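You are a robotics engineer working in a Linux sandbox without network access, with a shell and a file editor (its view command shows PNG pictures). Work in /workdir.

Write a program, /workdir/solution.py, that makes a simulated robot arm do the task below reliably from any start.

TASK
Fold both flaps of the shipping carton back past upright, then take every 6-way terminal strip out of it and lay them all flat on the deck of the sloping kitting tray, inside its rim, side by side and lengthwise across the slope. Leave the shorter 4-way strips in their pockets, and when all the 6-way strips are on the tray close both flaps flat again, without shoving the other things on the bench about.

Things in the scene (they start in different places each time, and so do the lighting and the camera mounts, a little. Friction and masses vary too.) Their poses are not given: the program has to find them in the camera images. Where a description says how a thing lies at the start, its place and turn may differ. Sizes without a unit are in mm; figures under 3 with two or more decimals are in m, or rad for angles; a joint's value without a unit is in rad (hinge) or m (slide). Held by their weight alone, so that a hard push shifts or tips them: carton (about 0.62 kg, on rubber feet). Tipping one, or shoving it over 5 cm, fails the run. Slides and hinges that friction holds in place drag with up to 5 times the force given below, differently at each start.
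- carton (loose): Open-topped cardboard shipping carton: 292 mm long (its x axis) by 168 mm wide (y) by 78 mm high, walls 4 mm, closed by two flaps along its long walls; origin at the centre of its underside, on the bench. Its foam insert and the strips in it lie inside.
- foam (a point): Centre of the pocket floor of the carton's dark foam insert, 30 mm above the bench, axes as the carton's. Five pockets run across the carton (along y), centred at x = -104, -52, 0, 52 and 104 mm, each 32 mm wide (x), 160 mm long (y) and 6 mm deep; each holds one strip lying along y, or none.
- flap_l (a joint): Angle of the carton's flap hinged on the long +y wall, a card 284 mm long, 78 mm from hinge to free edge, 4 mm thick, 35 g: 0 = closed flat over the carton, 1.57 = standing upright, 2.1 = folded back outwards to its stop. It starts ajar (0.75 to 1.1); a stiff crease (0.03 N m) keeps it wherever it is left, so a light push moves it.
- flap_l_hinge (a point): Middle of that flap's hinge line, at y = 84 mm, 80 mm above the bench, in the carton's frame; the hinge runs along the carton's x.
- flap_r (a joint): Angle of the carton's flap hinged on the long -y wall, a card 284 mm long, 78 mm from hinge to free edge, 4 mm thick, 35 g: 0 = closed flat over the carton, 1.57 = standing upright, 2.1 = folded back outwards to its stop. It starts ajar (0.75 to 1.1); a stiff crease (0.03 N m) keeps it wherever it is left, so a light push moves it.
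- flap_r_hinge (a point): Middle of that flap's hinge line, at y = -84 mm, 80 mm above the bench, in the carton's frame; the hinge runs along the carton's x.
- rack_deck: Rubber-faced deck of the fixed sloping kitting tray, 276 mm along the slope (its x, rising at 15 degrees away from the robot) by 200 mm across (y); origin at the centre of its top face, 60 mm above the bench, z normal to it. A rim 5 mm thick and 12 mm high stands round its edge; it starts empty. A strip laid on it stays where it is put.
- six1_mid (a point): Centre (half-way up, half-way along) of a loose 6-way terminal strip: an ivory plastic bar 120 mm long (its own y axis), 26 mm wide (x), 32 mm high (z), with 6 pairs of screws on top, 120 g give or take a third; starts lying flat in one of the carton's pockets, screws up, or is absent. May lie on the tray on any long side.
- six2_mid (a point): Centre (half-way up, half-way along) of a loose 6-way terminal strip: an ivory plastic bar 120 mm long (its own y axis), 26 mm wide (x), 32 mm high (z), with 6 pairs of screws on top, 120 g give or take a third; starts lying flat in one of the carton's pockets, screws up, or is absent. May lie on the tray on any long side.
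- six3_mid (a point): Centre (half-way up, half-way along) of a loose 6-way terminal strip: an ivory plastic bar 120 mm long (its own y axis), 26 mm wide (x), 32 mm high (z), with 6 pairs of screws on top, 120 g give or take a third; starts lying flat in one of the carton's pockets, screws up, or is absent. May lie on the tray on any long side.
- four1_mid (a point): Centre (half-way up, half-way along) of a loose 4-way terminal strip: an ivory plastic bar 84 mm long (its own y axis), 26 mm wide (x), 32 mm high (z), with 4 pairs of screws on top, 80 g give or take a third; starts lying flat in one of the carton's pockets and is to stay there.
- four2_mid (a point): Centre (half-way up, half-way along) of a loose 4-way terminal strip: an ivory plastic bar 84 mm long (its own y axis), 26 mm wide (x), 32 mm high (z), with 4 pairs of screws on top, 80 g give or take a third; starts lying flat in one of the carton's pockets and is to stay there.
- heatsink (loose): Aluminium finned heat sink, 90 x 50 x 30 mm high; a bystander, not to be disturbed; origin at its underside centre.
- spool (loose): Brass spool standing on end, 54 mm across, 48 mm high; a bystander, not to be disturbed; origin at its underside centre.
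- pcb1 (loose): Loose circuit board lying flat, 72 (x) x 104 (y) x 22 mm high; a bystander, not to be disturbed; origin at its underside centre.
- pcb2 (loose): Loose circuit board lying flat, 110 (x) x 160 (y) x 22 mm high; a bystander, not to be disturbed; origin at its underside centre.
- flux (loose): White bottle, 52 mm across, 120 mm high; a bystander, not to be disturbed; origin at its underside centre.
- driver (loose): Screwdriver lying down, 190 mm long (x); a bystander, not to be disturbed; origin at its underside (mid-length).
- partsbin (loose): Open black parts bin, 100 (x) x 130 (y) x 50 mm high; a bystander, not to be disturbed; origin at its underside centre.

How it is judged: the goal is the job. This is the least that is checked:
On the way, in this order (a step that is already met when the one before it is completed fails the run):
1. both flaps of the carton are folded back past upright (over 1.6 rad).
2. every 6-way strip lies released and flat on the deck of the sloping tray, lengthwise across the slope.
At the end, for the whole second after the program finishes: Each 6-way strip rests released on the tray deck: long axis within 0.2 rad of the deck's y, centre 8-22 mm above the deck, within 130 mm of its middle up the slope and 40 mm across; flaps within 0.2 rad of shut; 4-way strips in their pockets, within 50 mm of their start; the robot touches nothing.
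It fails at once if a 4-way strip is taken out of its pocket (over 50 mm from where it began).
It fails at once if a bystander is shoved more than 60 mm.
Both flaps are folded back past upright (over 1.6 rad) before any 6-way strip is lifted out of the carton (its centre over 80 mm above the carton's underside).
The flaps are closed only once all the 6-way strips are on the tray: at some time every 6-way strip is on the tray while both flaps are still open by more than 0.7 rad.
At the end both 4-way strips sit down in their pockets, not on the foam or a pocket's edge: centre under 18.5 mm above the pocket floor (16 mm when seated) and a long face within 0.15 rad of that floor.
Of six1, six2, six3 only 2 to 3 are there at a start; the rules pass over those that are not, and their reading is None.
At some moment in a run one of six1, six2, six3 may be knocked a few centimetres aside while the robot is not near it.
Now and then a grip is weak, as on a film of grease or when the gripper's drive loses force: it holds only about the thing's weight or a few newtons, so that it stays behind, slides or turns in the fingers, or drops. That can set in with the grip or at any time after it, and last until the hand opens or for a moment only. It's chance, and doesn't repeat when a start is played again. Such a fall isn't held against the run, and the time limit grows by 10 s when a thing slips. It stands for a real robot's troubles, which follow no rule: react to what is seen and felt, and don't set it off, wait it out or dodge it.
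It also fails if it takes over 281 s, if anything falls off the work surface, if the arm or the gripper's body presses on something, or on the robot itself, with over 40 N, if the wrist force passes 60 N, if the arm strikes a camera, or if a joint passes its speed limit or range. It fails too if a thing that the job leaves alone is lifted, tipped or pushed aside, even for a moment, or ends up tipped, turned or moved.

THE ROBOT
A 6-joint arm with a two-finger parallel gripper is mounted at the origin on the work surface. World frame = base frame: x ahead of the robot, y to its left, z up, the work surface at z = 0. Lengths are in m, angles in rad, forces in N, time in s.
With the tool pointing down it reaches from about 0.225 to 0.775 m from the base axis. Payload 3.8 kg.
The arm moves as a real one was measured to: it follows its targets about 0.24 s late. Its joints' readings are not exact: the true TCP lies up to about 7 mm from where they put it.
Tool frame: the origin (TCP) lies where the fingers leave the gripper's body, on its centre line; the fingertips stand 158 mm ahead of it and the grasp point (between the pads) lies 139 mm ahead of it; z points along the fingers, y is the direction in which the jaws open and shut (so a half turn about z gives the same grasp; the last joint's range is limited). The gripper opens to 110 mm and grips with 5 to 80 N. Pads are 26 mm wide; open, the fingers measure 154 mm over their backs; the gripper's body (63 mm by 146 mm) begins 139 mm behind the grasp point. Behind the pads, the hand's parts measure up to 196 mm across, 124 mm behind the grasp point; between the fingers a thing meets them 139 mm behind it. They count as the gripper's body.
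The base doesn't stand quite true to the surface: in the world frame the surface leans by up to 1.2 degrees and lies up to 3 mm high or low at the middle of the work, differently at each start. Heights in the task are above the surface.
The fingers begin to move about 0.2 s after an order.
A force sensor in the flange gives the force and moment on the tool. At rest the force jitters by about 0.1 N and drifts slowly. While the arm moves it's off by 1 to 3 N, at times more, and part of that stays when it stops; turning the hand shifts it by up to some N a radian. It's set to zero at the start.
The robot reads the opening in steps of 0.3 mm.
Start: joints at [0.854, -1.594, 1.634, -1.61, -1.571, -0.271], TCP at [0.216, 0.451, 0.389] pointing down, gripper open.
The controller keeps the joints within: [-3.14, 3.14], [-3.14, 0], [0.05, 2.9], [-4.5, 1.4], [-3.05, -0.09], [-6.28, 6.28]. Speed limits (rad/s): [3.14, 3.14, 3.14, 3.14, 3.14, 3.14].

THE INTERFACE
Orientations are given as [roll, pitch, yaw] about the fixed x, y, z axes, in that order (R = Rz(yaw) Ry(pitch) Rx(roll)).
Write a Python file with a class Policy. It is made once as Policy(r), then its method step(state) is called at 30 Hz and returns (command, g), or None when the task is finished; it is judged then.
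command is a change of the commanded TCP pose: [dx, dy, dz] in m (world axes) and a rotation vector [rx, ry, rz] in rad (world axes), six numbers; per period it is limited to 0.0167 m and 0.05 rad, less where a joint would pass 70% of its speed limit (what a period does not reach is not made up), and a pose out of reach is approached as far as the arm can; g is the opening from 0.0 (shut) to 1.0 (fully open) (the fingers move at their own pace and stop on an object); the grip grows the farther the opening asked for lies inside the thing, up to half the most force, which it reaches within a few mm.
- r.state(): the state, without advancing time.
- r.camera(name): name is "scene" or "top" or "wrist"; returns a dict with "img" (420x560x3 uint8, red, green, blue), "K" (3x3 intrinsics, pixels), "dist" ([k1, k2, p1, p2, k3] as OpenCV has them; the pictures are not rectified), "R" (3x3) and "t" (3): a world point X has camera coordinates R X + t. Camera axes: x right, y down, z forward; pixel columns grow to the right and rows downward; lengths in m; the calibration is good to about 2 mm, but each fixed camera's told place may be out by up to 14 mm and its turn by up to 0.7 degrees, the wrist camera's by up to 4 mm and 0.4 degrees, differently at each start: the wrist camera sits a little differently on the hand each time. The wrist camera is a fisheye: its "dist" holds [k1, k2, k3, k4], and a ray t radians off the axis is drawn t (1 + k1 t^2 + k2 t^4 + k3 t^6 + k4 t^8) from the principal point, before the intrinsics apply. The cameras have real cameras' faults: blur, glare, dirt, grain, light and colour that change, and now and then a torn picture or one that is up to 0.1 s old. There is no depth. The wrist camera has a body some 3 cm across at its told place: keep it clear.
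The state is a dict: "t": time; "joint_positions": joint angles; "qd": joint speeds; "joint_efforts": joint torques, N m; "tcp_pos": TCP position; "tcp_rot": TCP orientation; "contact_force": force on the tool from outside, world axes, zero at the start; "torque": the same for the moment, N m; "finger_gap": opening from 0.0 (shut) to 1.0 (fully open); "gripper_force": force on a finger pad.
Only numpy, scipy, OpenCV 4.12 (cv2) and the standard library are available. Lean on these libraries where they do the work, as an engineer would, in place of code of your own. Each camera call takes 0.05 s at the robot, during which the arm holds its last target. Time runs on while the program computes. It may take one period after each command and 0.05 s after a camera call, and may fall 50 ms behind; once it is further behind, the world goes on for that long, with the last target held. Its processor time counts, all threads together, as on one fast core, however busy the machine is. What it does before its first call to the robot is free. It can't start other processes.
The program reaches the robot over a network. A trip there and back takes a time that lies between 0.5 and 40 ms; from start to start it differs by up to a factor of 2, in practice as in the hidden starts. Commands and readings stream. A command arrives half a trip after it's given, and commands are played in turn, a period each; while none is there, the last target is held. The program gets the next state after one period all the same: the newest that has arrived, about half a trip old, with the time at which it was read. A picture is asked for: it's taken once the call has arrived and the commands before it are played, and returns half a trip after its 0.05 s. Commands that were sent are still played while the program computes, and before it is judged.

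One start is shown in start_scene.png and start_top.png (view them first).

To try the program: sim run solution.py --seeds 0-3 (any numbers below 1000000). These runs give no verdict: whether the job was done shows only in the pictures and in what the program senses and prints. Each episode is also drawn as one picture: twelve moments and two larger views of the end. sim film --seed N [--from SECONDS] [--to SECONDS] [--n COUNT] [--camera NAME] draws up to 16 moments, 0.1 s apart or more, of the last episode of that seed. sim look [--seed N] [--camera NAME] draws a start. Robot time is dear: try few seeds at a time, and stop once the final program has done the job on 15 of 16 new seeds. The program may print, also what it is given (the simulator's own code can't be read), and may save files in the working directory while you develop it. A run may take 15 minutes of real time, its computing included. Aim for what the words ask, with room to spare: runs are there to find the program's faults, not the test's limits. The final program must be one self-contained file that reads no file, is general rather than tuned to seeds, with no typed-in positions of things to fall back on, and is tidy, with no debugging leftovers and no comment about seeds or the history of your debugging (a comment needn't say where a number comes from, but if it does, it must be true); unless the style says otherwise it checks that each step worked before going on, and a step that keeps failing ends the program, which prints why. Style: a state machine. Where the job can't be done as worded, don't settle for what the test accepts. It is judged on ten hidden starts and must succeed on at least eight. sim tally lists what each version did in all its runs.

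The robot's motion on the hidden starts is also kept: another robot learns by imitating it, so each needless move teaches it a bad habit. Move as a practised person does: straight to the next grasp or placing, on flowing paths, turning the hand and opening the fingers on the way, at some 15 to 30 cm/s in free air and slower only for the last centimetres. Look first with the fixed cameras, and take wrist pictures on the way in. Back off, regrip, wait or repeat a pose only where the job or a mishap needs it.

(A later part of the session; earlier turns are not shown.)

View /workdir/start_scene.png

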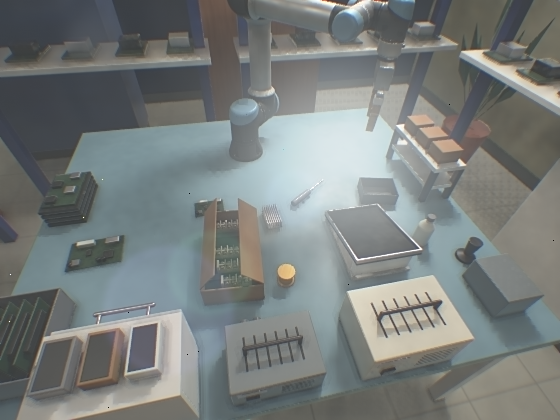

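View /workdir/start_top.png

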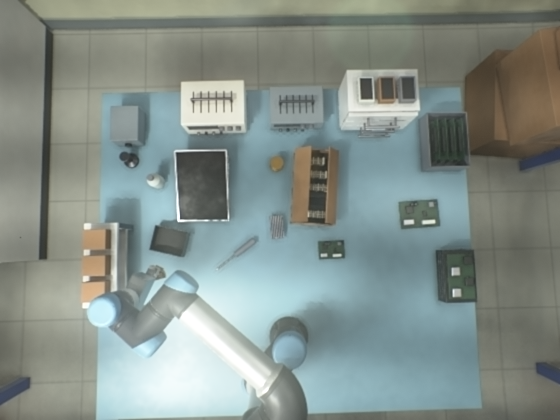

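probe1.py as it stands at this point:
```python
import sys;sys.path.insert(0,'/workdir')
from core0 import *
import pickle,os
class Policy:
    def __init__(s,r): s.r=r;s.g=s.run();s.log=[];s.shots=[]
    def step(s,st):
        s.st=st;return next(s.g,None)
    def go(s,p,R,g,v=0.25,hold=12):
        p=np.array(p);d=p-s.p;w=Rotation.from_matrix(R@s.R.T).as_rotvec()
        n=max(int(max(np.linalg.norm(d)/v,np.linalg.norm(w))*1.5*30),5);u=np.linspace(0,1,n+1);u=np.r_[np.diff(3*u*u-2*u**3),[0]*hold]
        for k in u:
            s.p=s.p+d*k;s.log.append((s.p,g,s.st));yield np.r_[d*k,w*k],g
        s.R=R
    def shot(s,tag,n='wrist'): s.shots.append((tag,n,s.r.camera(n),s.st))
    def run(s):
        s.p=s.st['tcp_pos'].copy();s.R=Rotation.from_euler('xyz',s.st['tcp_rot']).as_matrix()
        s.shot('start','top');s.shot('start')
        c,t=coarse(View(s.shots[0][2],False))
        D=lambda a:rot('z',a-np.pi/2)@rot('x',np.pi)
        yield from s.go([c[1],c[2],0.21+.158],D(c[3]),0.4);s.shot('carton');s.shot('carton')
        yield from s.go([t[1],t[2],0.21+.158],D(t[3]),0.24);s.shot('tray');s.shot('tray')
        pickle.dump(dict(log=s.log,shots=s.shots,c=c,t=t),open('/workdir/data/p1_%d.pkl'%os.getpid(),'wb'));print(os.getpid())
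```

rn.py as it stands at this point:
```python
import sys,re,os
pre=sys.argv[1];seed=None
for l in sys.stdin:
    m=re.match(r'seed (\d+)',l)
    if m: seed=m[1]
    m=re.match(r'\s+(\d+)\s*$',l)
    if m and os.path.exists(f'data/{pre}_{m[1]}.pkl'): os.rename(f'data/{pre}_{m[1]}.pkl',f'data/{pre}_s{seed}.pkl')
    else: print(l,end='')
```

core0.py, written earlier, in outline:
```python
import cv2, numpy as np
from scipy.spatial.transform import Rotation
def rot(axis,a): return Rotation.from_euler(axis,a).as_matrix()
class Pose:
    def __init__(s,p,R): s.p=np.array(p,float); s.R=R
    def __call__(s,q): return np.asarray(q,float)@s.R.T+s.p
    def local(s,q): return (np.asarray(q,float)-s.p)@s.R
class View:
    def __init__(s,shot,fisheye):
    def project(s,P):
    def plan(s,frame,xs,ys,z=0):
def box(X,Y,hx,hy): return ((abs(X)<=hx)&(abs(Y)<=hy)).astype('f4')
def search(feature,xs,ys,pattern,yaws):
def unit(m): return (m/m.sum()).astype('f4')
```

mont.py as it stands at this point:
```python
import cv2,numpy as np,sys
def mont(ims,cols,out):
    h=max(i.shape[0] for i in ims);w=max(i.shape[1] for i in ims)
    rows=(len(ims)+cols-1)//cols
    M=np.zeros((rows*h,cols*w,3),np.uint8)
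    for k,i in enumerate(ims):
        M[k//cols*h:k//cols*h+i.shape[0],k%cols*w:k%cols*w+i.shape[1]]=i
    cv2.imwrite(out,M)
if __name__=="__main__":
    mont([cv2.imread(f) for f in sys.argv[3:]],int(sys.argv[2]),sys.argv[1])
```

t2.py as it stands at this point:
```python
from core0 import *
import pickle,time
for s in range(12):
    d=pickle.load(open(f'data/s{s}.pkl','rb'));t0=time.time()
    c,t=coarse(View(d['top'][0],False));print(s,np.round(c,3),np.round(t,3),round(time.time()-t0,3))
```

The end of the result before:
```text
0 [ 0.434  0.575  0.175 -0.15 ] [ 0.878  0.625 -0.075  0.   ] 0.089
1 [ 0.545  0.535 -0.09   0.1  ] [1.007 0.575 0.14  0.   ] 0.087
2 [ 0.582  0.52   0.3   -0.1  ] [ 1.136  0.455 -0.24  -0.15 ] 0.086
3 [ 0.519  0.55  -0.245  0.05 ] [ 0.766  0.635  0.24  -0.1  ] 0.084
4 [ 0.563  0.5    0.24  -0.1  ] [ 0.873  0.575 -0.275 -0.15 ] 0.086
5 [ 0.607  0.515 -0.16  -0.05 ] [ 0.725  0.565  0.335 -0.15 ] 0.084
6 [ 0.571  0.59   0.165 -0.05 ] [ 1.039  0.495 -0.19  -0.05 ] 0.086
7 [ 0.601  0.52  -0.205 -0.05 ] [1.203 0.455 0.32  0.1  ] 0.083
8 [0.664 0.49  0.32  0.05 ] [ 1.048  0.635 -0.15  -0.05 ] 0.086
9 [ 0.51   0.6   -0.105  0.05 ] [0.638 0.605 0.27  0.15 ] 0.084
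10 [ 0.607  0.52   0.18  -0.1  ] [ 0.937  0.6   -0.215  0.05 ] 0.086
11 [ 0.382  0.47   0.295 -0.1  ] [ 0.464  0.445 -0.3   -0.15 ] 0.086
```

```bash
cd /workdir; sim run probe1.py --seeds 0,2,6,11 | python3 rn.py p1; cat > t3.py <<'E'
from core0 import *
import pickle
from mont import mont
ims=[]
for s in (0,2,6,11):
    d=pickle.load(open(f'data/p1_s{s}.pkl','rb'))
    for k in (2,4):
        ims.append(cv2.resize(d['shots'][k][2]['img'][90:320,130:430,::-1],None,fx=2.6,fy=2.6,interpolation=cv2.INTER_CUBIC))
mont(ims[:4],2,'m1.png');mont(ims[4:],2,'m2.png')
for p,g,st in d['log'][:75:2]: print(round(st['t'],3),p.round(4),(st['tcp_pos']-p).round(4),st['contact_force'].round(1),round(st['finger_gap'],3))
E
python3 t3.py
```

View /workdir/m1.png

View /workdir/m2.png

```text
seed 0: ran (6.66 s, 0.05 s of it while the program computed)
  peaks (forces smoothed over 0.04 s; joint_speed as a share of its limit): {'wrist_N': 0.77, 'joint_speed': 0.2}
  printed:
seed 2: ran (7.67 s)
  peaks (forces smoothed over 0.04 s; joint_speed as a share of its limit): {'wrist_N': 0.61, 'joint_speed': 0.21}
  printed:
seed 6: ran (7.46 s, 0.05 s of it while the program computed)
  peaks (forces smoothed over 0.04 s; joint_speed as a share of its limit): {'wrist_N': 0.59, 'joint_speed': 0.21}
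  printed:
seed 11: ran (7.79 s, 0.05 s of it while the program computed)
  peaks (forces smoothed over 0.04 s; joint_speed as a share of its limit): {'wrist_N': 0.69, 'joint_speed': 0.23}
  printed:
seed 0 drawn, picture: /workdir/pics/film_16_0.png
seed 2 drawn, picture: /workdir/pics/film_16_2.png
seed 6 drawn, picture: /workdir/pics/film_16_6.png
seed 11 drawn, picture: /workdir/pics/film_16_11.png
4 run
0.0 [0.2158 0.451  0.3889] [-0.0003  0.0002  0.    ] [0. 0. 0.] 1.001
0.217 [0.2179 0.4497 0.3887] [-0.0024  0.0014  0.0002] [-0.2 -0.  -0.1] 1.001
0.283 [0.2219 0.4473 0.3884] [-0.0062  0.0038  0.0005] [-0.   0.2 -0.3] 1.001
0.35 [0.2277 0.4437 0.3879] [-0.0114  0.007   0.0009] [ 0.  -0.  -0.1] 1.001
0.417 [0.2351 0.4392 0.3873] [-0.0172  0.0106  0.0014] [-0.6  0.2  0. ] 0.872
0.483 [0.2439 0.4338 0.3866] [-0.0232  0.0143  0.0019] [-1.   0.5 -0.6] 0.648
0.55 [0.254  0.4276 0.3858] [-0.029   0.0179  0.0024] [-1.   0.6 -0.2] 0.465
0.617 [0.2652 0.4207 0.3848] [-0.0344  0.0213  0.0028] [-0.2  1.7 -0.6] 0.416
0.683 [0.2773 0.4133 0.3838] [-0.0393  0.0244  0.0032] [-0.3  0.5 -0.8] 0.404
0.75 [0.2902 0.4053 0.3828] [-0.0437  0.0272  0.0036] [-0.6 -0.1 -0.7] 0.402
0.817 [0.3038 0.397  0.3817] [-0.0474  0.0296  0.0039] [ 1.  -0.6 -0.1] 0.402
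0.883 [0.3177 0.3885 0.3805] [-0.0505  0.0316  0.0042] [ 0.6 -1.4  0.6] 0.399
0.95 [0.332  0.3797 0.3794] [-0.0529  0.0333  0.0044] [ 0.4 -0.7 -0.3] 0.399
1.017 [0.3464 0.3709 0.3782] [-0.0548  0.0346  0.0045] [-0.6  0.2  0.7] 0.399
1.083 [0.3607 0.3621 0.377 ] [-0.0559  0.0354  0.0047] [-1.3  0.4 -0. ] 0.399
1.15 [0.3749 0.3534 0.3758] [-0.0564  0.0359  0.0046] [-0.1 -0.3 -1.9] 0.399
1.217 [0.3887 0.3449 0.3747] [-0.0563  0.0358  0.0047] [-0.   0.6 -0.2] 0.399
1.283 [0.4019 0.3368 0.3736] [-0.0555  0.0354  0.0046] [-0.6  1.9 -0.1] 0.399
1.35 [0.4144 0.3291 0.3726] [-0.0541  0.0346  0.0045] [-0.  -0.7 -0.9] 0.399
1.417 [0.4261 0.3219 0.3716] [-0.0519  0.0332  0.0044] [ 1.2 -1.6 -0.5] 0.399
1.483 [0.4368 0.3154 0.3707] [-0.0492  0.0315  0.0042] [ 0.9 -2.  -0.5] 0.399
1.55 [0.4462 0.3096 0.37  ] [-0.0458  0.0293  0.0039] [ 0.2  0.1 -0.1] 0.399
1.617 [0.4544 0.3046 0.3693] [-0.0417  0.0268  0.0035] [-0.8 -0.6 -0. ] 0.399
1.683 [0.461  0.3006 0.3687] [-0.037   0.0237  0.0031] [ 0.7 -0.2  0. ] 0.399
1.75 [0.4659 0.2975 0.3683] [-0.0315  0.0202  0.0027] [1.4 0.4 1. ] 0.399
1.817 [0.4689 0.2957 0.3681] [-0.0255  0.0164  0.0022] [ 1.4 -0.5  0.8] 0.399
1.883 [0.47  0.295 0.368] [-0.0188  0.0121  0.0016] [ 0.9 -0.6  0.1] 0.399
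1.95 [0.47  0.295 0.368] [-0.0125  0.0081  0.001 ] [ 1.2 -0.3  0. ] 0.399
2.017 [0.47  0.295 0.368] [-0.0079  0.0051  0.0007] [ 2.1 -1.1 -0.1] 0.399
2.083 [0.47  0.295 0.368] [-0.0048  0.0031  0.0003] [ 0.9 -0.4  0.5] 0.399
2.15 [0.47  0.295 0.368] [-0.0029  0.0018  0.0002] [ 1.6 -0.3 -0.1] 0.399
2.217 [0.47  0.295 0.368] [-0.0017  0.0011  0.0001] [ 1.  -0.3 -0.2] 0.399
2.283 [0.47  0.295 0.368] [-0.001   0.0006  0.    ] [ 1.2 -0.6  0.4] 0.399
2.458 [0.47   0.2944 0.368 ] [-0.0002  0.0007 -0.    ] [ 1.  -0.2  0.2] 0.399
2.525 [0.4699 0.2926 0.368 ] [-0.      0.0025  0.    ] [ 1.  -0.   0.7] 0.399
2.592 [0.4698 0.2896 0.368 ] [0.0002 0.0052 0.    ] [0.8 0.3 0.4] 0.399
2.658 [0.4696 0.2855 0.368 ] [ 0.0003  0.0087 -0.    ] [ 1.6 -0.   0.4] 0.356
2.725 [0.4694 0.2804 0.368 ] [ 0.0005  0.0125 -0.    ] [ 1.1  0.1 -0.2] 0.27
```

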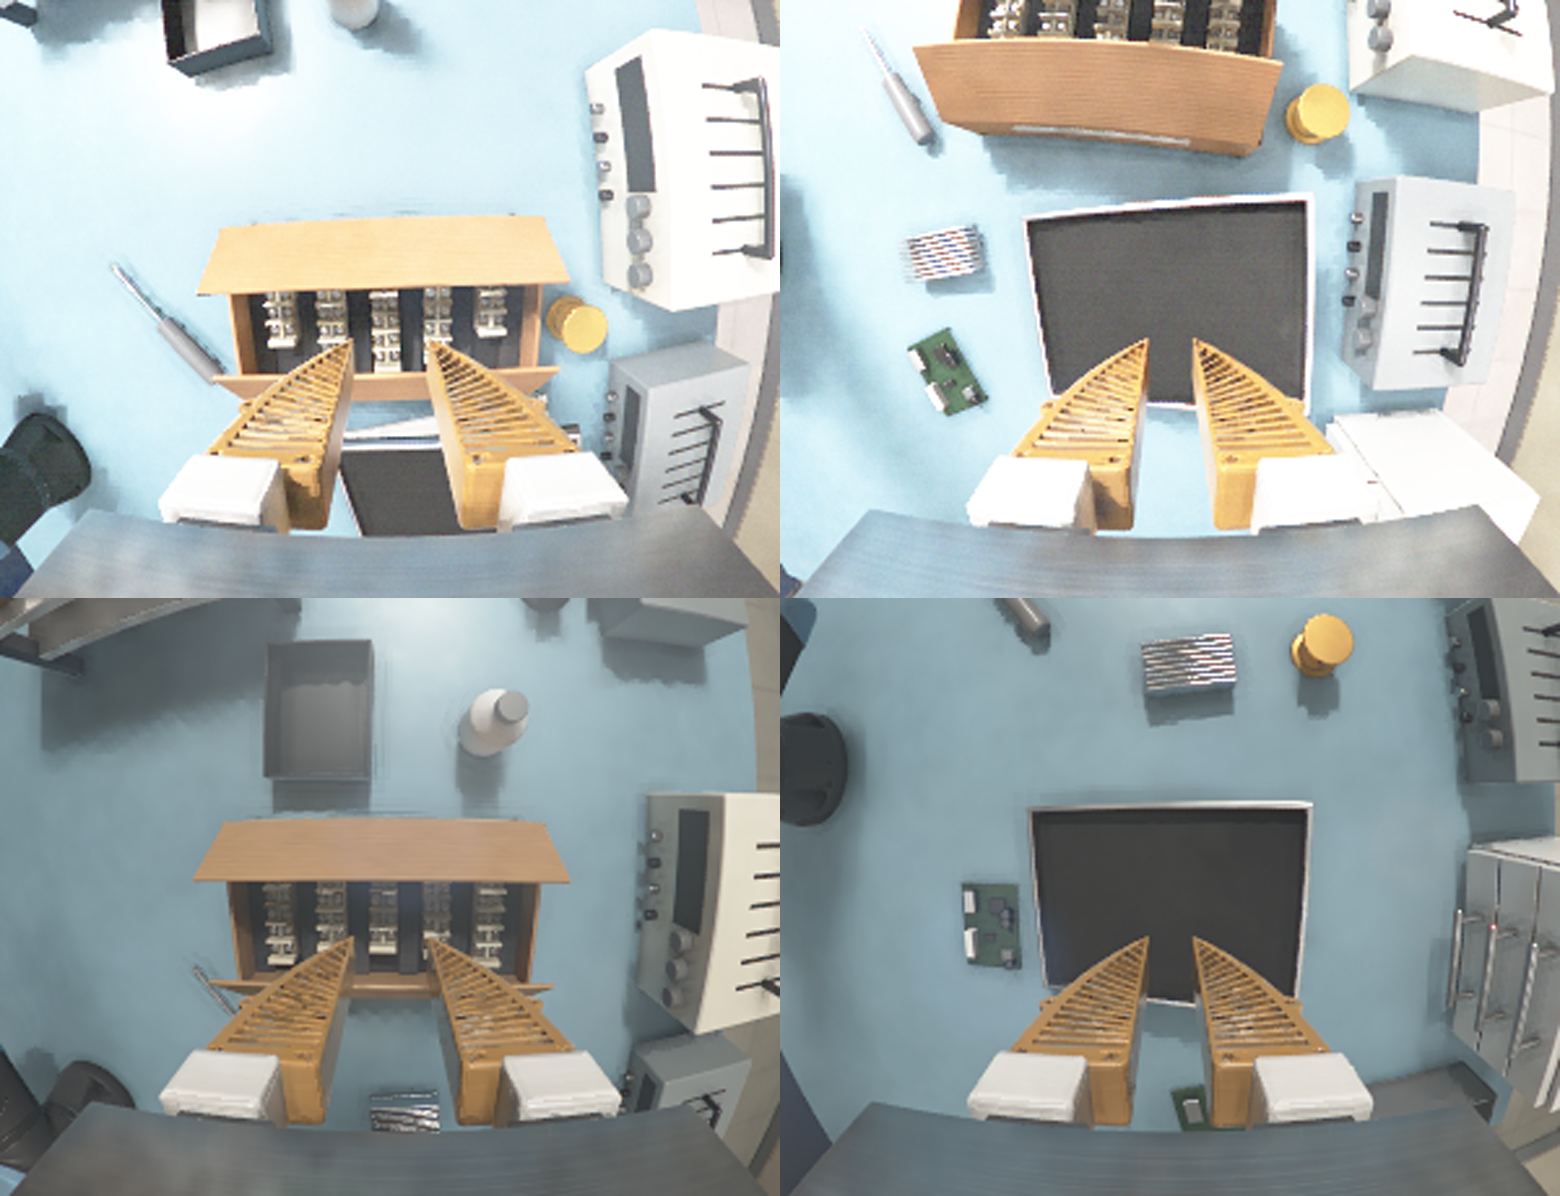

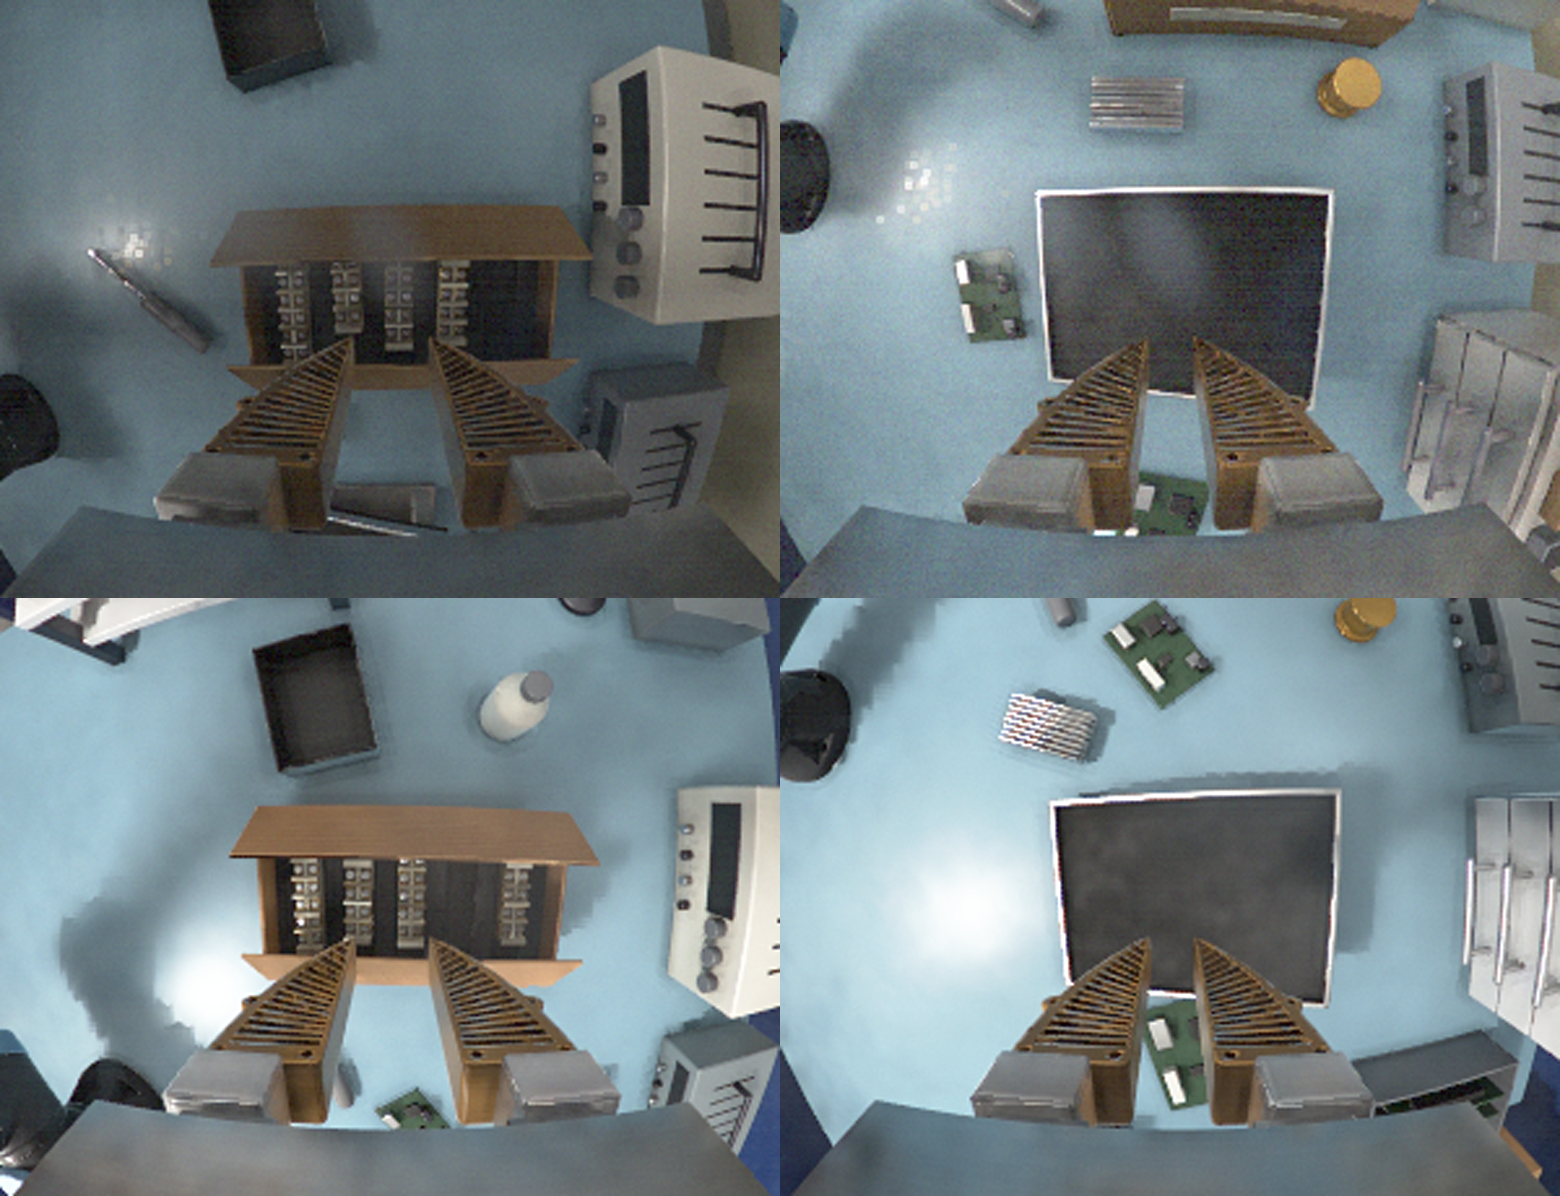

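```bash
cd /workdir; cat > part_vision.py <<'E'
"""Unpack the 6-way terminal strips from a carton onto a sloping tray, and close the carton.

The fixed cameras find carton and tray roughly. Models of both are then fitted to wrist pictures,
so that every contact is aimed relative to the hand. The job is a state machine (see Policy).
Lengths are in m, angles in rad, forces in N.
"""
from collections import namedtuple
from enum import Enum, auto

import cv2
import numpy as np
from scipy.optimize import least_squares
from scipy.spatial.transform import Rotation, Slerp

cv2.setNumThreads(1)

# The robot.
PERIOD = 1 / 30
FINGER_LENGTH = 0.158
PAD_HALF_WIDTH = 0.013
STROKE = 0.110

# The things.
HINGE_Y, HINGE_Z, FLAP_WIDTH = 0.084, 0.080, 0.078
SIDES = (1, -1)
POCKETS = np.array([-0.104, -0.052, 0.0, 0.052, 0.104])
POCKET_FLOOR, FOAM_TOP, WALL_TOP = 0.030, 0.036, 0.078
DECK_HEIGHT, DECK_SLOPE = 0.060, np.radians(15)
DECK_HALF = np.array([0.138, 0.100])
SIX, FOUR = 0.120, 0.084
STRIP_WIDTH, STRIP_HEIGHT = 0.026, 0.032

UP = np.array([0.0, 0.0, 1.0])


# ---------------------------------------------------------------- geometry

def turn(x=0.0, y=0.0, z=0.0):
    """Rotation matrix of a rotation vector."""
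    return cv2.Rodrigues(np.array([x, y, z], float))[0]


def unit(v):
    return v / (np.linalg.norm(v, axis=-1, keepdims=True) + 1e-12)


class Frame:
    """A rigid pose. Calling it takes points from its own coordinates to its parent's."""

    def __init__(self, p=(0, 0, 0), R=np.eye(3)):
        self.p, self.R = np.array(p, float), R

    def __call__(self, points):
        return np.asarray(points, float) @ self.R.T + self.p

    def local(self, points):
        return (np.asarray(points, float) - self.p) @ self.R

    def __matmul__(self, child):
        return Frame(self(child.p), self.R @ child.R)

    def inverse(self):
        return Frame(-self.p @ self.R, self.R.T)


CORNERS = np.array([[x, y, z] for x in (-1, 1) for y in (-1, 1) for z in (-1, 1)], float)


def ray_hits(eye, rays, frame, centre, half):
    """Where each ray enters a box, in multiples of the ray (inf for a miss)."""
    start, inverse = frame.local(eye) - centre, 1 / (rays @ frame.R + 1e-12)
    a, b = (-half - start) * inverse, (half - start) * inverse
    enter, leave = np.minimum(a, b).max(-1), np.maximum(a, b).min(-1)
    return np.where((enter < leave) & (enter > 0), enter, np.inf)


# ---------------------------------------------------------------- pictures

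class View:
    """One picture with its calibration, and a mask of the pixels that the hand does not hide."""

    def __init__(self, shot, fisheye):
        self.image = shot["img"].astype(np.float32)
        self.K, self.dist, self.fisheye = shot["K"], np.asarray(shot["dist"], float), fisheye
        self.camera = Frame(shot["t"], shot["R"]).inverse()
        self.clear = np.ones(self.image.shape[:2], np.float32)

    def project(self, points):
        c = self.camera.local(points)
        radius, k = np.hypot(c[..., 0], c[..., 1]) + 1e-9, self.dist
        if self.fisheye:
            a = np.arctan2(radius, c[..., 2])
            terms = k[3], k[2], k[1], k[0], 1
        else:
            a = radius / c[..., 2]
            terms = k[4], k[1], k[0], 1
        scale = a * np.polyval(terms, a * a) / radius
        return c[..., :2] * scale[..., None] * self.K.diagonal()[:2] + self.K[:2, 2]

    def hide(self, points):
        """Mask the convex hull of some world points."""
        hull = cv2.convexHull(np.round(self.project(points)).astype(np.int32))
        cv2.fillConvexPoly(self.clear, hull, 0)

    def hide_hand(self, tool, gap):
        for side in SIDES:
            outline = [(-0.003, 0.163), (0.005, 0.163), (0.029, 0.085), (0.040, 0.040), (-0.003, 0.030)]
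            self.hide(tool([(x, side * (gap / 2 + y), z) for y, z in outline for x in (-0.015, 0.015)]))
            self.hide(tool(CORNERS * (0.020, 0.024, 0.022) + (0, side * (gap / 2 + 0.026), 0.022)))
        self.hide(tool([(x, y, z) for x in (-0.035, 0.035) for y in np.linspace(-0.08, 0.08, 5)
                        for z in (-0.06, 0.004)]))

    def warmth(self):
        """Red minus blue: high on cardboard, near zero on foam and deck, low on the bench."""
        return cv2.GaussianBlur(self.image[..., 0] - self.image[..., 2], (0, 0), 0.8)

    def grey(self):
        return cv2.cvtColor(self.image, cv2.COLOR_RGB2GRAY)


def sample(image, pixels):
    """Interpolate an image at a two-dimensional array of pixel positions."""
    return cv2.remap(image, pixels.astype(np.float32), None, cv2.INTER_LINEAR)


def grid(xs, ys, z):
    x, y = np.meshgrid(xs, ys, indexing="ij")
    return np.stack([x, y, np.full_like(x, z)], -1)


def patch(x, y, half_x, half_y, step):
    """A rectangle with edges one step soft."""
    return (np.clip((half_x - abs(x)) / step + 0.5, 0, 1)
            * np.clip((half_y - abs(y)) / step + 0.5, 0, 1)).astype(np.float32)


def correlate(feature, step, radius, pattern, angles):
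    """Response of a plan view to pattern(x, y) at every place, for each angle of the pattern."""
    span = np.arange(-round(radius / step), round(radius / step) + 1) * step
    x, y = np.meshgrid(span, span, indexing="ij")
    return np.array([cv2.filter2D(feature, -1, pattern(x * np.cos(a) + y * np.sin(a), y * np.cos(a) - x * np.sin(a)),
                                  borderType=cv2.BORDER_CONSTANT) for a in angles])


# ---------------------------------------------------------------- carton and tray

class Model:
    """A thing standing on the bench, with parameters q = x, y, z, roll, pitch, yaw and its joints.

    A subclass gives the frames of its rigid parts, the marks (points on lines, with the
    direction across each line) that a view should show, and how a mark answers in a picture.
    """

    def __init__(self, q):
        self.q = np.array(q, float)

    @staticmethod
    def base(q):
        return Frame(q[:3], turn(q[3], q[4]) @ turn(z=q[5]))

    @property
    def frame(self):
        return self.parts(self.q)[0]

    def place(self, q, part, points):
        world = np.empty_like(points)
        for i, frame in enumerate(self.parts(q)):
            world[part == i] = frame(points[part == i])
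        return world

    def visible_marks(self, view):
        part, points, along, across = self.marks(view)
        pixels, ahead, aside = (view.project(self.place(self.q, part, p))
                                for p in (points, points + 0.001 * along, points + 0.001 * across))
        normals = unit(ahead - pixels)[:, ::-1] * (1, -1)
        normals *= np.sign(np.sum(normals * (aside - pixels), 1))[:, None]
        keep = sample(view.clear, pixels[None])[0] > 0.99
        return part[keep], points[keep], pixels[keep], normals[keep]

    def align(self, view, feature, radius):
        """Slide the model over the bench to where its marks answer best."""
        part, points, pixels, normals = (a[::3] for a in self.visible_marks(view))
        span = np.arange(-radius, radius + 1e-6, 0.004)
        shifts = grid(span, span, 0).reshape(-1, 1, 3)
        moved = view.project(self.place(self.q, part, points) + shifts)
        answer = self.answer(cv2.GaussianBlur(feature, (0, 0), 1.0), moved, 2 * normals)
        score = np.tanh(answer / (np.percentile(answer, 97) + 1e-6)).mean(1)
        self.q[:3] += shifts[score.argmax(), 0]

    def fit(self, view, search=0.0, reaches=(6, 3, 2)):
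        """Fit the parameters to a view. Returns the share of marks found where the fit has them."""
        feature = self.feature(view)
        if search:
            self.align(view, feature, search)
        expected, spread = self.q.copy(), np.full(len(self.q), 0.5)
        expected[2:5], spread[2:5] = 0, (0.004, 0.008, 0.008)
        for reach in reaches:
            part, points, pixels, normals = self.visible_marks(view)
            if len(points) < 40:
                return 0.0
            offsets = np.arange(-reach, reach + 0.1, 0.25)
            answer = self.answer(feature, pixels[:, None] + offsets[:, None] * normals[:, None], normals[:, None])
            best = (answer * np.exp(-0.5 * (offsets / (1.5 * reach)) ** 2)).argmax(1)
            strength = answer[np.arange(len(best)), best]
            seen = (strength > max(0.2 * np.median(strength), 3)) & (abs(offsets[best]) < reach)
            start = self.q.copy()
            slopes = np.stack([np.sum((view.project(self.place(start + 1e-4 * e, part, points)) - pixels) * normals, 1)
                               for e in np.eye(len(start))], 1) / 1e-4
            A = np.vstack([slopes[seen], np.diag(2 / spread)])
            b = np.r_[offsets[best][seen], 2 * (expected - start) / spread]
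            weight = np.ones(len(b))
            for scale in np.geomspace(reach / 2, 0.6, 6):
                change = np.linalg.lstsq(A * weight[:, None], b * weight, rcond=None)[0]
                miss = slopes @ change - offsets[best]
                weight[:seen.sum()] = 1 / np.hypot(1, miss[seen] / scale)
            self.q = start + change
        return float(np.mean(seen & (abs(miss) < 1.0)))


def box_edges(centre, half, spacing=0.008):
    """Points along the twelve edges of a box, and the direction of the edge at each."""
    points, along = [], []
    for axis in np.flatnonzero(half > spacing):
        direction = np.eye(3)[axis]
        steps = np.linspace(-1, 1, int(2 * half[axis] / spacing) + 2)[1:-1, None] * half * direction
        for corner in CORNERS[CORNERS[:, axis] > 0]:
            points.append(centre + corner * half * (1 - direction) + steps)
            along.append(np.tile(direction, (len(steps), 1)))
    return np.vstack(points), np.vstack(along)


class Carton(Model):
    """Marks are the borders between cardboard and anything else. q[6:] holds the flap angles."""

    # Part, centre and half sizes of each box: walls, flaps and, last, the foam.
    BOXES = [(part, np.array(centre), np.array(half)) for part, centre, half in
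             [(0, (0, s * 0.082, 0.039), (0.146, 0.002, 0.039)) for s in SIDES]
             + [(0, (s * 0.144, 0, 0.039), (0.002, 0.084, 0.039)) for s in SIDES]
             + [(1 + i, (0, -s * 0.039, 0), (0.142, 0.039, 0.002)) for i, s in enumerate(SIDES)]
             + [(0, (0, 0, 0.020), (0.142, 0.080, 0.016))]]
    EDGES = [(part, *box_edges(centre, half)) for part, centre, half in BOXES]

    feature = staticmethod(View.warmth)

    def parts(self, q):
        base = self.base(q)
        return [base] + [base @ Frame((0, s * HINGE_Y, HINGE_Z), turn(x=-s * a)) for s, a in zip(SIDES, q[6:])]

    def flap(self, side):
        return self.q[6 + SIDES.index(side)]

    def expect_flap(self, side, angle):
        self.q[6 + SIDES.index(side)] = angle

    def cast(self, eye, targets):
        """Depth of the first hit on the way to each target, and whether it is cardboard."""
        frames = self.parts(self.q)
        depth = np.array([ray_hits(eye, targets - eye, frames[part], centre, half)
                          for part, centre, half in self.BOXES])
        return depth.min(0), depth[:-1].min(0) < depth[-1]

    def marks(self, view):
        eye, frames = view.camera.p, self.parts(self.q)
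        part = np.concatenate([np.full(len(p), i) for i, p, _ in self.EDGES])
        points, along = (np.vstack([edge[k] for edge in self.EDGES]) for k in (1, 2))
        across = unit(np.cross(along, points - np.array([f.local(eye) for f in frames])[part]))
        keep = self.cast(eye, self.place(self.q, part, points))[0] > 0.998
        part, points, along, across = part[keep], points[keep], along[keep], across[keep]
        card = [self.cast(eye, self.place(self.q, part, points + d * across))[1] for d in (-0.004, -0.0002, 0.0002, 0.004)]
        keep = (card[0] == card[1]) & (card[1] != card[2]) & (card[2] == card[3])
        across *= np.where(card[2], 1, -1)[:, None]
        return part[keep], points[keep], along[keep], across[keep]

    @staticmethod
    def answer(feature, pixels, normals):
        return sample(feature, pixels + normals) - sample(feature, pixels - normals)


class Tray(Model):
    """Marks are the bright top of the rim. The frame is that of the deck."""

    feature = staticmethod(View.grey)

    def parts(self, q):
        return [self.base(q) @ Frame((0, 0, DECK_HEIGHT), turn(y=-DECK_SLOPE))]

    def marks(self, view):
        run = np.linspace(-0.95, 0.95, 40)[:, None]
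        half = np.append(DECK_HALF + 0.0025, 0)
        lines = [(np.eye(3)[axis], s * np.eye(3)[1 - axis]) for axis in (0, 1) for s in SIDES]
        points = np.vstack([(run * along + out) * half + 0.012 * UP for along, out in lines])
        along, out = (np.repeat([line[k] for line in lines], len(run), 0) for k in (0, 1))
        return np.zeros(len(points), int), points, along, out

    @staticmethod
    def answer(feature, pixels, normals):
        outside, inside = sample(feature, pixels + 2 * normals), sample(feature, pixels - 2 * normals)
        rim = (sample(feature, pixels + 0.5 * normals) + sample(feature, pixels - 0.5 * normals)) / 2
        return rim - 0.5 * (inside + outside)


def survey(view):
    """Carton and tray from a picture of the whole bench."""
    step, yaws = 0.005, np.arange(-0.6, 0.61, 0.06)
    xs, ys = np.arange(0.20, 0.95, step), np.arange(-0.60, 0.60, step)
    plan = np.log(cv2.GaussianBlur(sample(view.image, view.project(grid(xs, ys, 0.08))), (0, 0), 0.7) + 5)

    def ring(x, y, outer, inner):
        band = patch(x, y, *outer, step) - patch(x, y, *inner, step)
        return band / band.sum()

    def flaps(x, y):
        return ring(x, abs(y) - 0.062, (0.142, 0.022), (-1, -1)) - ring(x, y, (0.175, 0.115), (0.150, 0.090))

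    def rim(x, y):
        return ring(x, y, (0.141, 0.108), (0.131, 0.098)) - ring(x, y, (0.127, 0.094), (0.110, 0.075))

    def best(feature, pattern):
        response = correlate(feature - np.median(feature), step, 0.21, pattern, yaws)
        a, i, j = np.unravel_index(response.argmax(), response.shape)
        return [xs[i], ys[j], 0, 0, 0, yaws[a]]

    return Carton(best(plan[..., 0] - plan[..., 2], flaps) + [0.92, 0.92]), Tray(best(plan.mean(2), rim))
E
cat > dbg.py <<'E'
import cv2,numpy as np
from mont import mont
def crop(view,px,S=4,pad=15,draw=True,gain=1):
    lo=np.maximum(px.min(0).astype(int)-pad,0);hi=px.max(0).astype(int)+pad
    im=np.clip(view.image[...,::-1]*gain*(0.6+0.4*view.clear[...,None]),0,255).astype('u1')[lo[1]:hi[1],lo[0]:hi[0]]
    im=cv2.resize(im,None,fx=S,fy=S,interpolation=cv2.INTER_CUBIC)
    if draw:
        for p in px: cv2.circle(im,tuple(np.round((p-lo+.5)*S-.5).astype(int).tolist()),1,(0,0,255),-1)
    return im,lo
E
cat > t4.py <<'E'
from part_vision import *
from dbg import *
import pickle,time
np.set_printoptions(precision=4,suppress=True,linewidth=150)
ims=[]
for s in (0,2,6,11):
    d=pickle.load(open(f'data/p1_s{s}.pkl','rb'))
    top=View(d['shots'][0][2],False);t0=time.time();c,t=survey(top)
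    print(s,time.time()-t0,c.fit(top,0.012),c.q,t.fit(top,0.012),t.q)
    for k,m in ((2,c),(3,c),(4,t),(5,t)):
        _,_,sh,st=d['shots'][k];v=View(sh,True)
        v.hide_hand(Frame(st['tcp_pos'],Rotation.from_euler('xyz',st['tcp_rot']).as_matrix()),st['finger_gap']*.11)
        t0=time.time();q=m.fit(v,0.04 if k%2==0 else 0);print('  ',round(q,2),m.q,round(time.time()-t0,3))
        if k%2: ims.append(crop(v,m.visible_marks(v)[2],pad=20)[0])
mont(ims,2,'m1.png')
E
python3 t4.py
```

View /workdir/m1.png

```text
0 0.09464645385742188 0.9117647058823529 [ 0.5754  0.1751 -0.0002  0.0001  0.0008 -0.125   0.939   0.8411] 0.39375 [ 0.6232 -0.0764 -0.0041  0.0008 -0.0011  0.0656]
   1.0 [ 0.569   0.1697  0.0086  0.0002 -0.0009 -0.1178  0.9229  0.869 ] 0.022
   1.0 [ 0.5689  0.1698  0.0087  0.0002 -0.0006 -0.1177  0.9209  0.8683] 0.015
   0.96 [ 0.6179 -0.0857 -0.0047  0.0005 -0.0014  0.0684] 0.007
   0.98 [ 0.6178 -0.0857 -0.0048  0.0004 -0.0015  0.0693] 0.004
2 0.08811187744140625 0.9118773946360154 [ 0.5224  0.3022  0.0003  0.0005  0.0005 -0.1055  1.008   0.9828] 0.45625 [ 0.457  -0.2379 -0.0037  0.0013 -0.0023 -0.1114]
   0.93 [ 0.5127  0.2924  0.0055 -0.0002 -0.002  -0.107   1.0383  0.9886] 0.022
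   0.92 [ 0.5127  0.2925  0.0056  0.0001 -0.0019 -0.1069  1.0389  0.9898] 0.016
   0.94 [ 0.4439 -0.2512 -0.0109 -0.0003 -0.0041 -0.1396] 0.007
   0.94 [ 0.4439 -0.2511 -0.0108 -0.0003 -0.004  -0.139 ] 0.004
6 0.08616924285888672 0.9404255319148936 [ 0.5913  0.165  -0.0007  0.001   0.0012 -0.0209  1.0537  0.8747] 0.58125 [ 0.4963 -0.1872 -0.0042  0.0014 -0.0027 -0.0386]
   0.96 [ 0.5996  0.1696  0.0074 -0.0006 -0.0003 -0.0302  1.0767  0.9169] 0.021
   0.95 [ 0.5995  0.1697  0.0073 -0.0005  0.0003 -0.0293  1.0735  0.9174] 0.015
   0.98 [ 0.4992 -0.1874 -0.0028 -0.0001 -0.0005 -0.0532] 0.007
   0.97 [ 0.4992 -0.1873 -0.0029 -0.0001 -0.0005 -0.0529] 0.004
11 0.08542871475219727 0.9102040816326531 [ 0.4667  0.299  -0.0015  0.0012  0.0004 -0.107   1.0173  0.9011] 0.4625 [ 0.44   -0.2963 -0.0025  0.0019 -0.001  -0.0784]
   0.98 [ 0.4919  0.2954 -0.0004 -0.0006 -0.002  -0.1248  1.0911  0.9009] 0.021
   0.99 [ 0.492   0.2954 -0.0002 -0.0007 -0.0021 -0.1242  1.0928  0.9004] 0.015
   0.98 [ 0.4623 -0.3064 -0.0098 -0.0006 -0.0021 -0.1104] 0.007
   0.98 [ 0.4622 -0.3063 -0.0097 -0.0005 -0.0022 -0.11  ] 0.004
```

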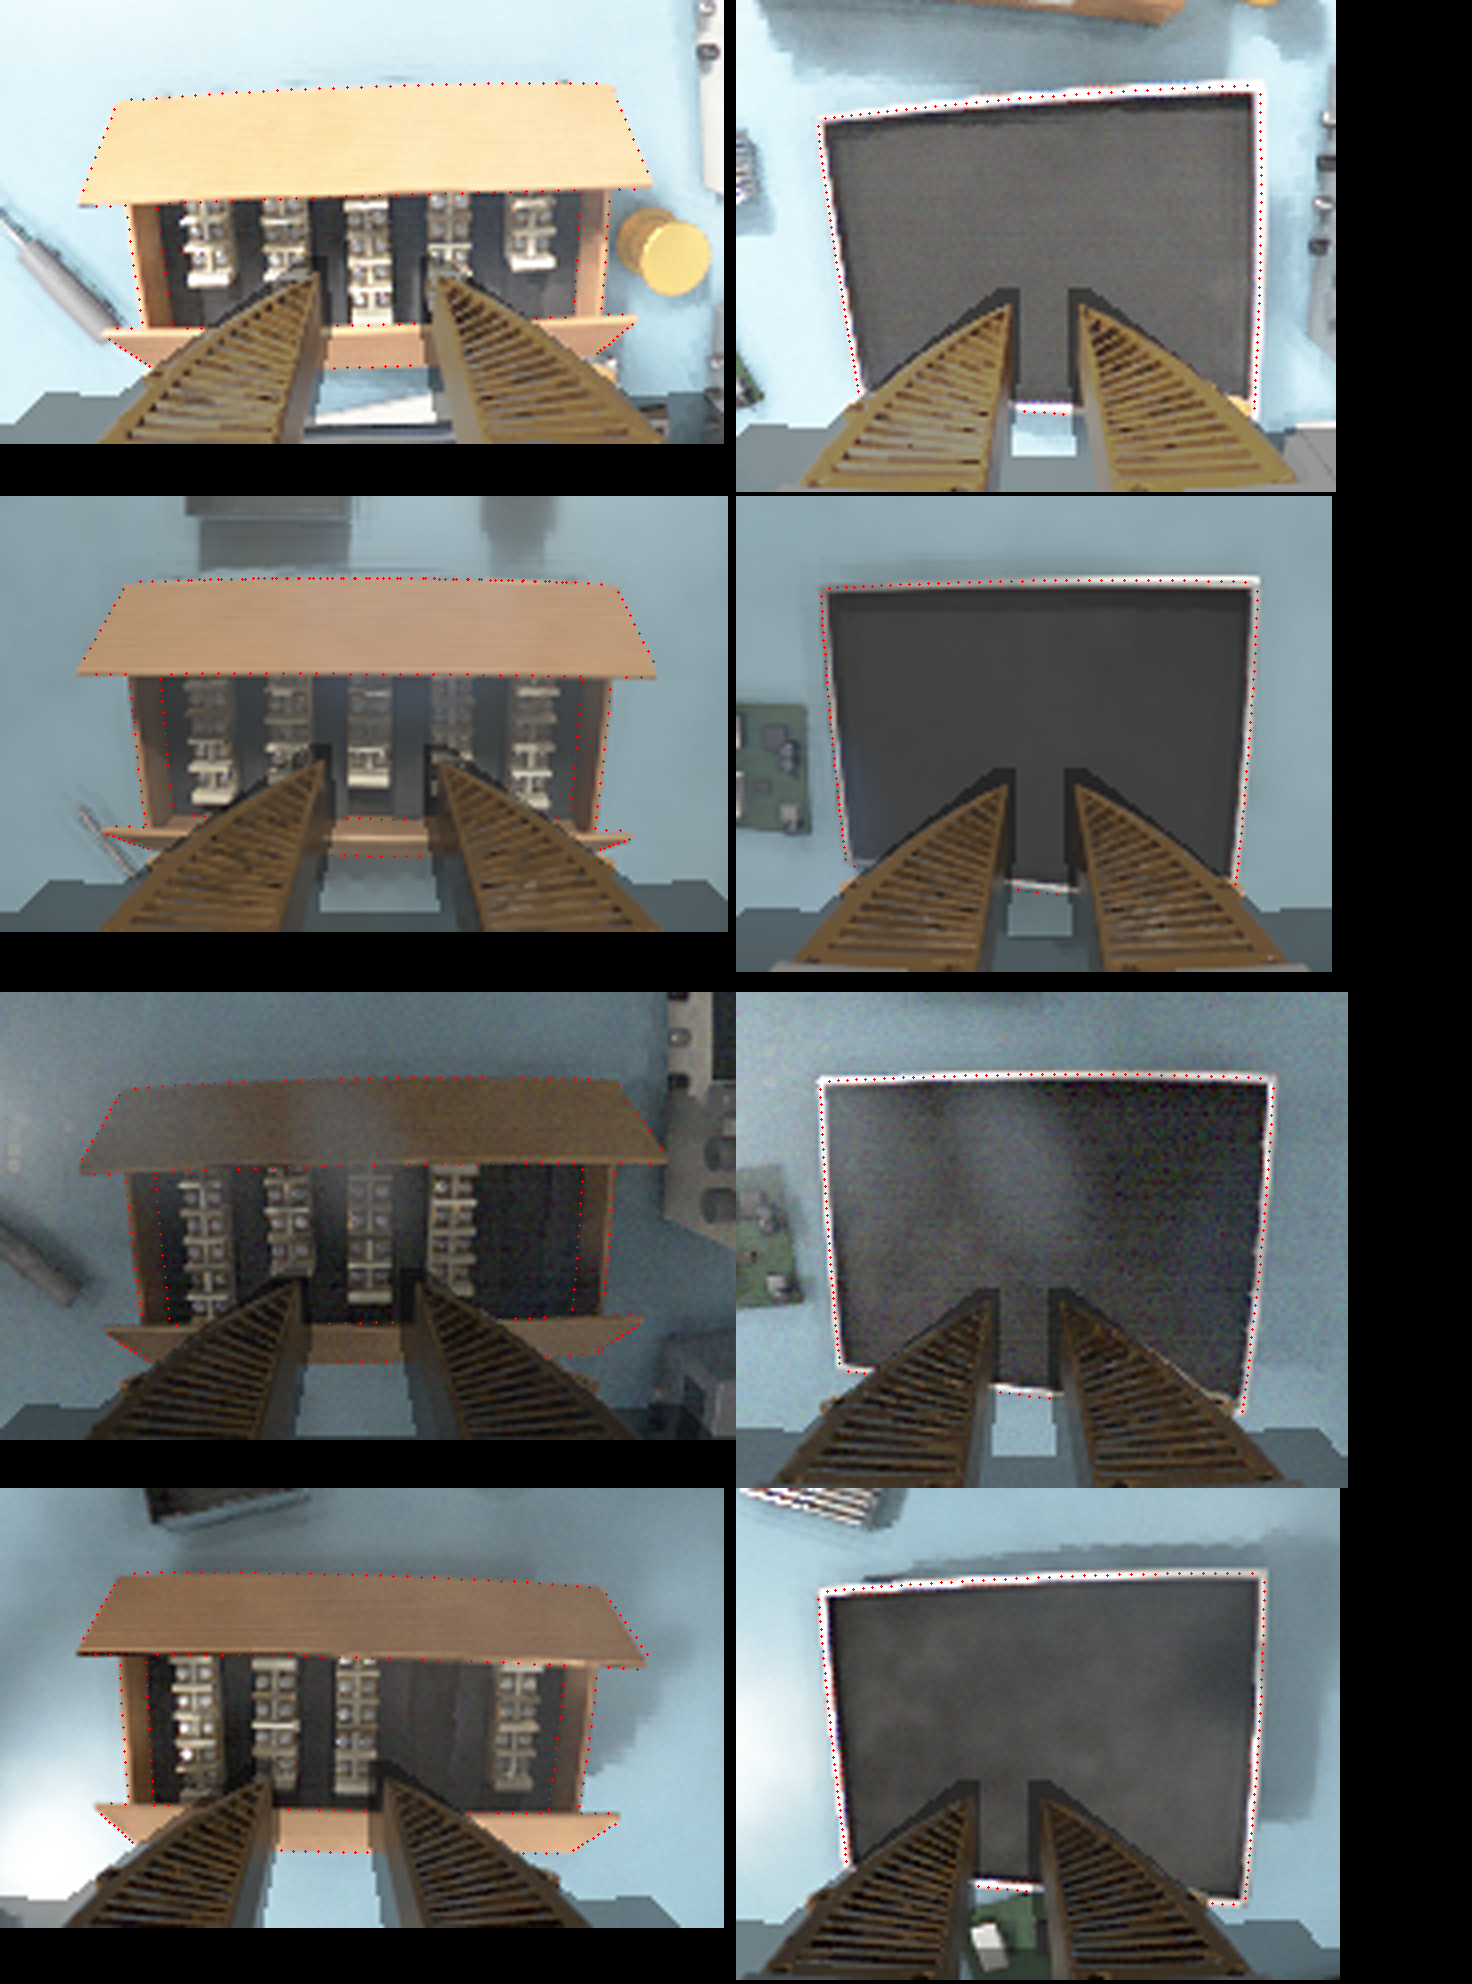

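```bash
cd /workdir; python3 - <<'E'
s=open('part_vision.py').read()
s=s.replace("""            A = np.vstack([slopes[seen], np.diag(2 / spread)])
            b = np.r_[offsets[best][seen], 2 * (expected - start) / spread]
""","""            slopes = np.column_stack([slopes, np.ones(len(slopes))])    # blur shifts all marks alike
            A = np.vstack([slopes[seen], np.diag(1 / np.append(spread, self.BLOOM))])
            b = np.r_[offsets[best][seen], (expected - start) / spread, 0]
""").replace("self.q = start + change","self.q = start + change[:-1]; self.bl=change[-1]").replace("    feature = staticmethod(View.warmth)","    BLOOM = 0.5\n    feature = staticmethod(View.warmth)").replace("    feature = staticmethod(View.grey)","    BLOOM = 0.01\n    OFF=0.0025\n    feature = staticmethod(View.grey)").replace("DECK_HALF + 0.0025","DECK_HALF + self.OFF").replace("(0.004, 0.008, 0.008)","(0.005, 0.008, 0.008)")
open('part_vision.py','w').write(s)
E
sed -i 's/m.q,round/m.q,round(m.bl,2),round/' t4.py; python3 t4.py
cat > t5.py <<'E'
from part_vision import *
import pickle
np.set_printoptions(precision=4,suppress=True,linewidth=150)
for off in (0.0025,0,-0.0025):
  Tray.OFF=off;o=[]
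  for s in range(12):
    d=pickle.load(open(f'data/s{s}.pkl','rb'));top=View(d['top'][0],False);sc=View(d['scene'][0],False)
    c,t=survey(top);a=t.fit(top,0.012);z=t.q[2];b=t.fit(sc,0.04);o.append((a,z,b,t.q[2]))
  print(off,np.mean(o,0))
E
python3 t5.py
```

```text
0 0.09356427192687988 0.9327731092436975 [ 0.5757  0.1755 -0.0029  0.0012  0.0029 -0.1256  0.9452  0.8475] 0.9125 [ 0.6282 -0.0777 -0.0268  0.0039 -0.0045  0.057 ]
   1.0 [ 0.5691  0.1699  0.01    0.0007 -0.0026 -0.1175  0.9227  0.8589] 0.02 0.022
   1.0 [ 0.569   0.1701  0.0102 -0.0001 -0.0019 -0.1176  0.9182  0.8603] 0.02 0.015
   0.97 [ 0.6179 -0.0856 -0.0059  0.0016  0.0008  0.0684] -0.0 0.008
   0.98 [ 0.6179 -0.0856 -0.006   0.0014  0.0008  0.0689] -0.0 0.005
2 0.08884191513061523 0.908 [ 0.5223  0.3022  0.0009  0.0019  0.0021 -0.1054  1.0079  0.9778] 0.9375 [ 0.4589 -0.2421 -0.026   0.0072 -0.0103 -0.1311]
   0.93 [ 0.5129  0.2924  0.0067 -0.0007 -0.007  -0.1065  1.0406  0.9815] -0.03 0.023
   0.92 [ 0.5129  0.2924  0.0067 -0.0011 -0.0062 -0.1059  1.0403  0.9828] -0.04 0.017
   0.96 [ 0.444  -0.251  -0.0134  0.0016 -0.0016 -0.139 ] -0.0 0.008
   0.96 [ 0.444  -0.2509 -0.0135  0.0014 -0.0016 -0.1388] -0.0 0.004
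6 0.08991003036499023 0.9446808510638298 [ 0.5912  0.1651 -0.0025  0.0031  0.0052 -0.0208  1.0576  0.8659] 0.975 [ 0.4982 -0.1904 -0.0248  0.0059 -0.0096 -0.0435]
   0.98 [ 0.5997  0.1697  0.0093 -0.0015 -0.0004 -0.0301  1.0722  0.9069] 0.08 0.025
   0.96 [ 0.5995  0.1698  0.0087 -0.0012  0.0014 -0.029   1.0709  0.9101] 0.04 0.016
   0.98 [ 0.4992 -0.1873 -0.0035  0.0003  0.0013 -0.0532] -0.0 0.007
   0.97 [ 0.4992 -0.1873 -0.0035 -0.      0.0013 -0.0528] -0.0 0.004
11 0.08962535858154297 0.9087136929460581 [ 0.4664  0.2987 -0.0004  0.0013  0.002  -0.1101  1.0079  0.8818] 0.85625 [ 0.4463 -0.3014 -0.0271  0.0098 -0.0114 -0.1003]
   1.0 [ 0.4919  0.2955  0.0001 -0.0031 -0.0077 -0.1237  1.0828  0.8989] 0.1 0.022
   1.0 [ 0.492   0.2954  0.     -0.0038 -0.0076 -0.1228  1.084   0.8988] 0.11 0.016
   1.0 [ 0.4625 -0.3066 -0.012  -0.0029 -0.0006 -0.1122] -0.0 0.008
   1.0 [ 0.4625 -0.3066 -0.012  -0.0033 -0.001  -0.1124] -0.0 0.005
0.0025 [ 0.9062 -0.0267  0.9552 -0.0154]
0 [ 0.9943 -0.0165  0.9792 -0.0049]
-0.0025 [ 0.9974 -0.0005  0.9714  0.0067]
```

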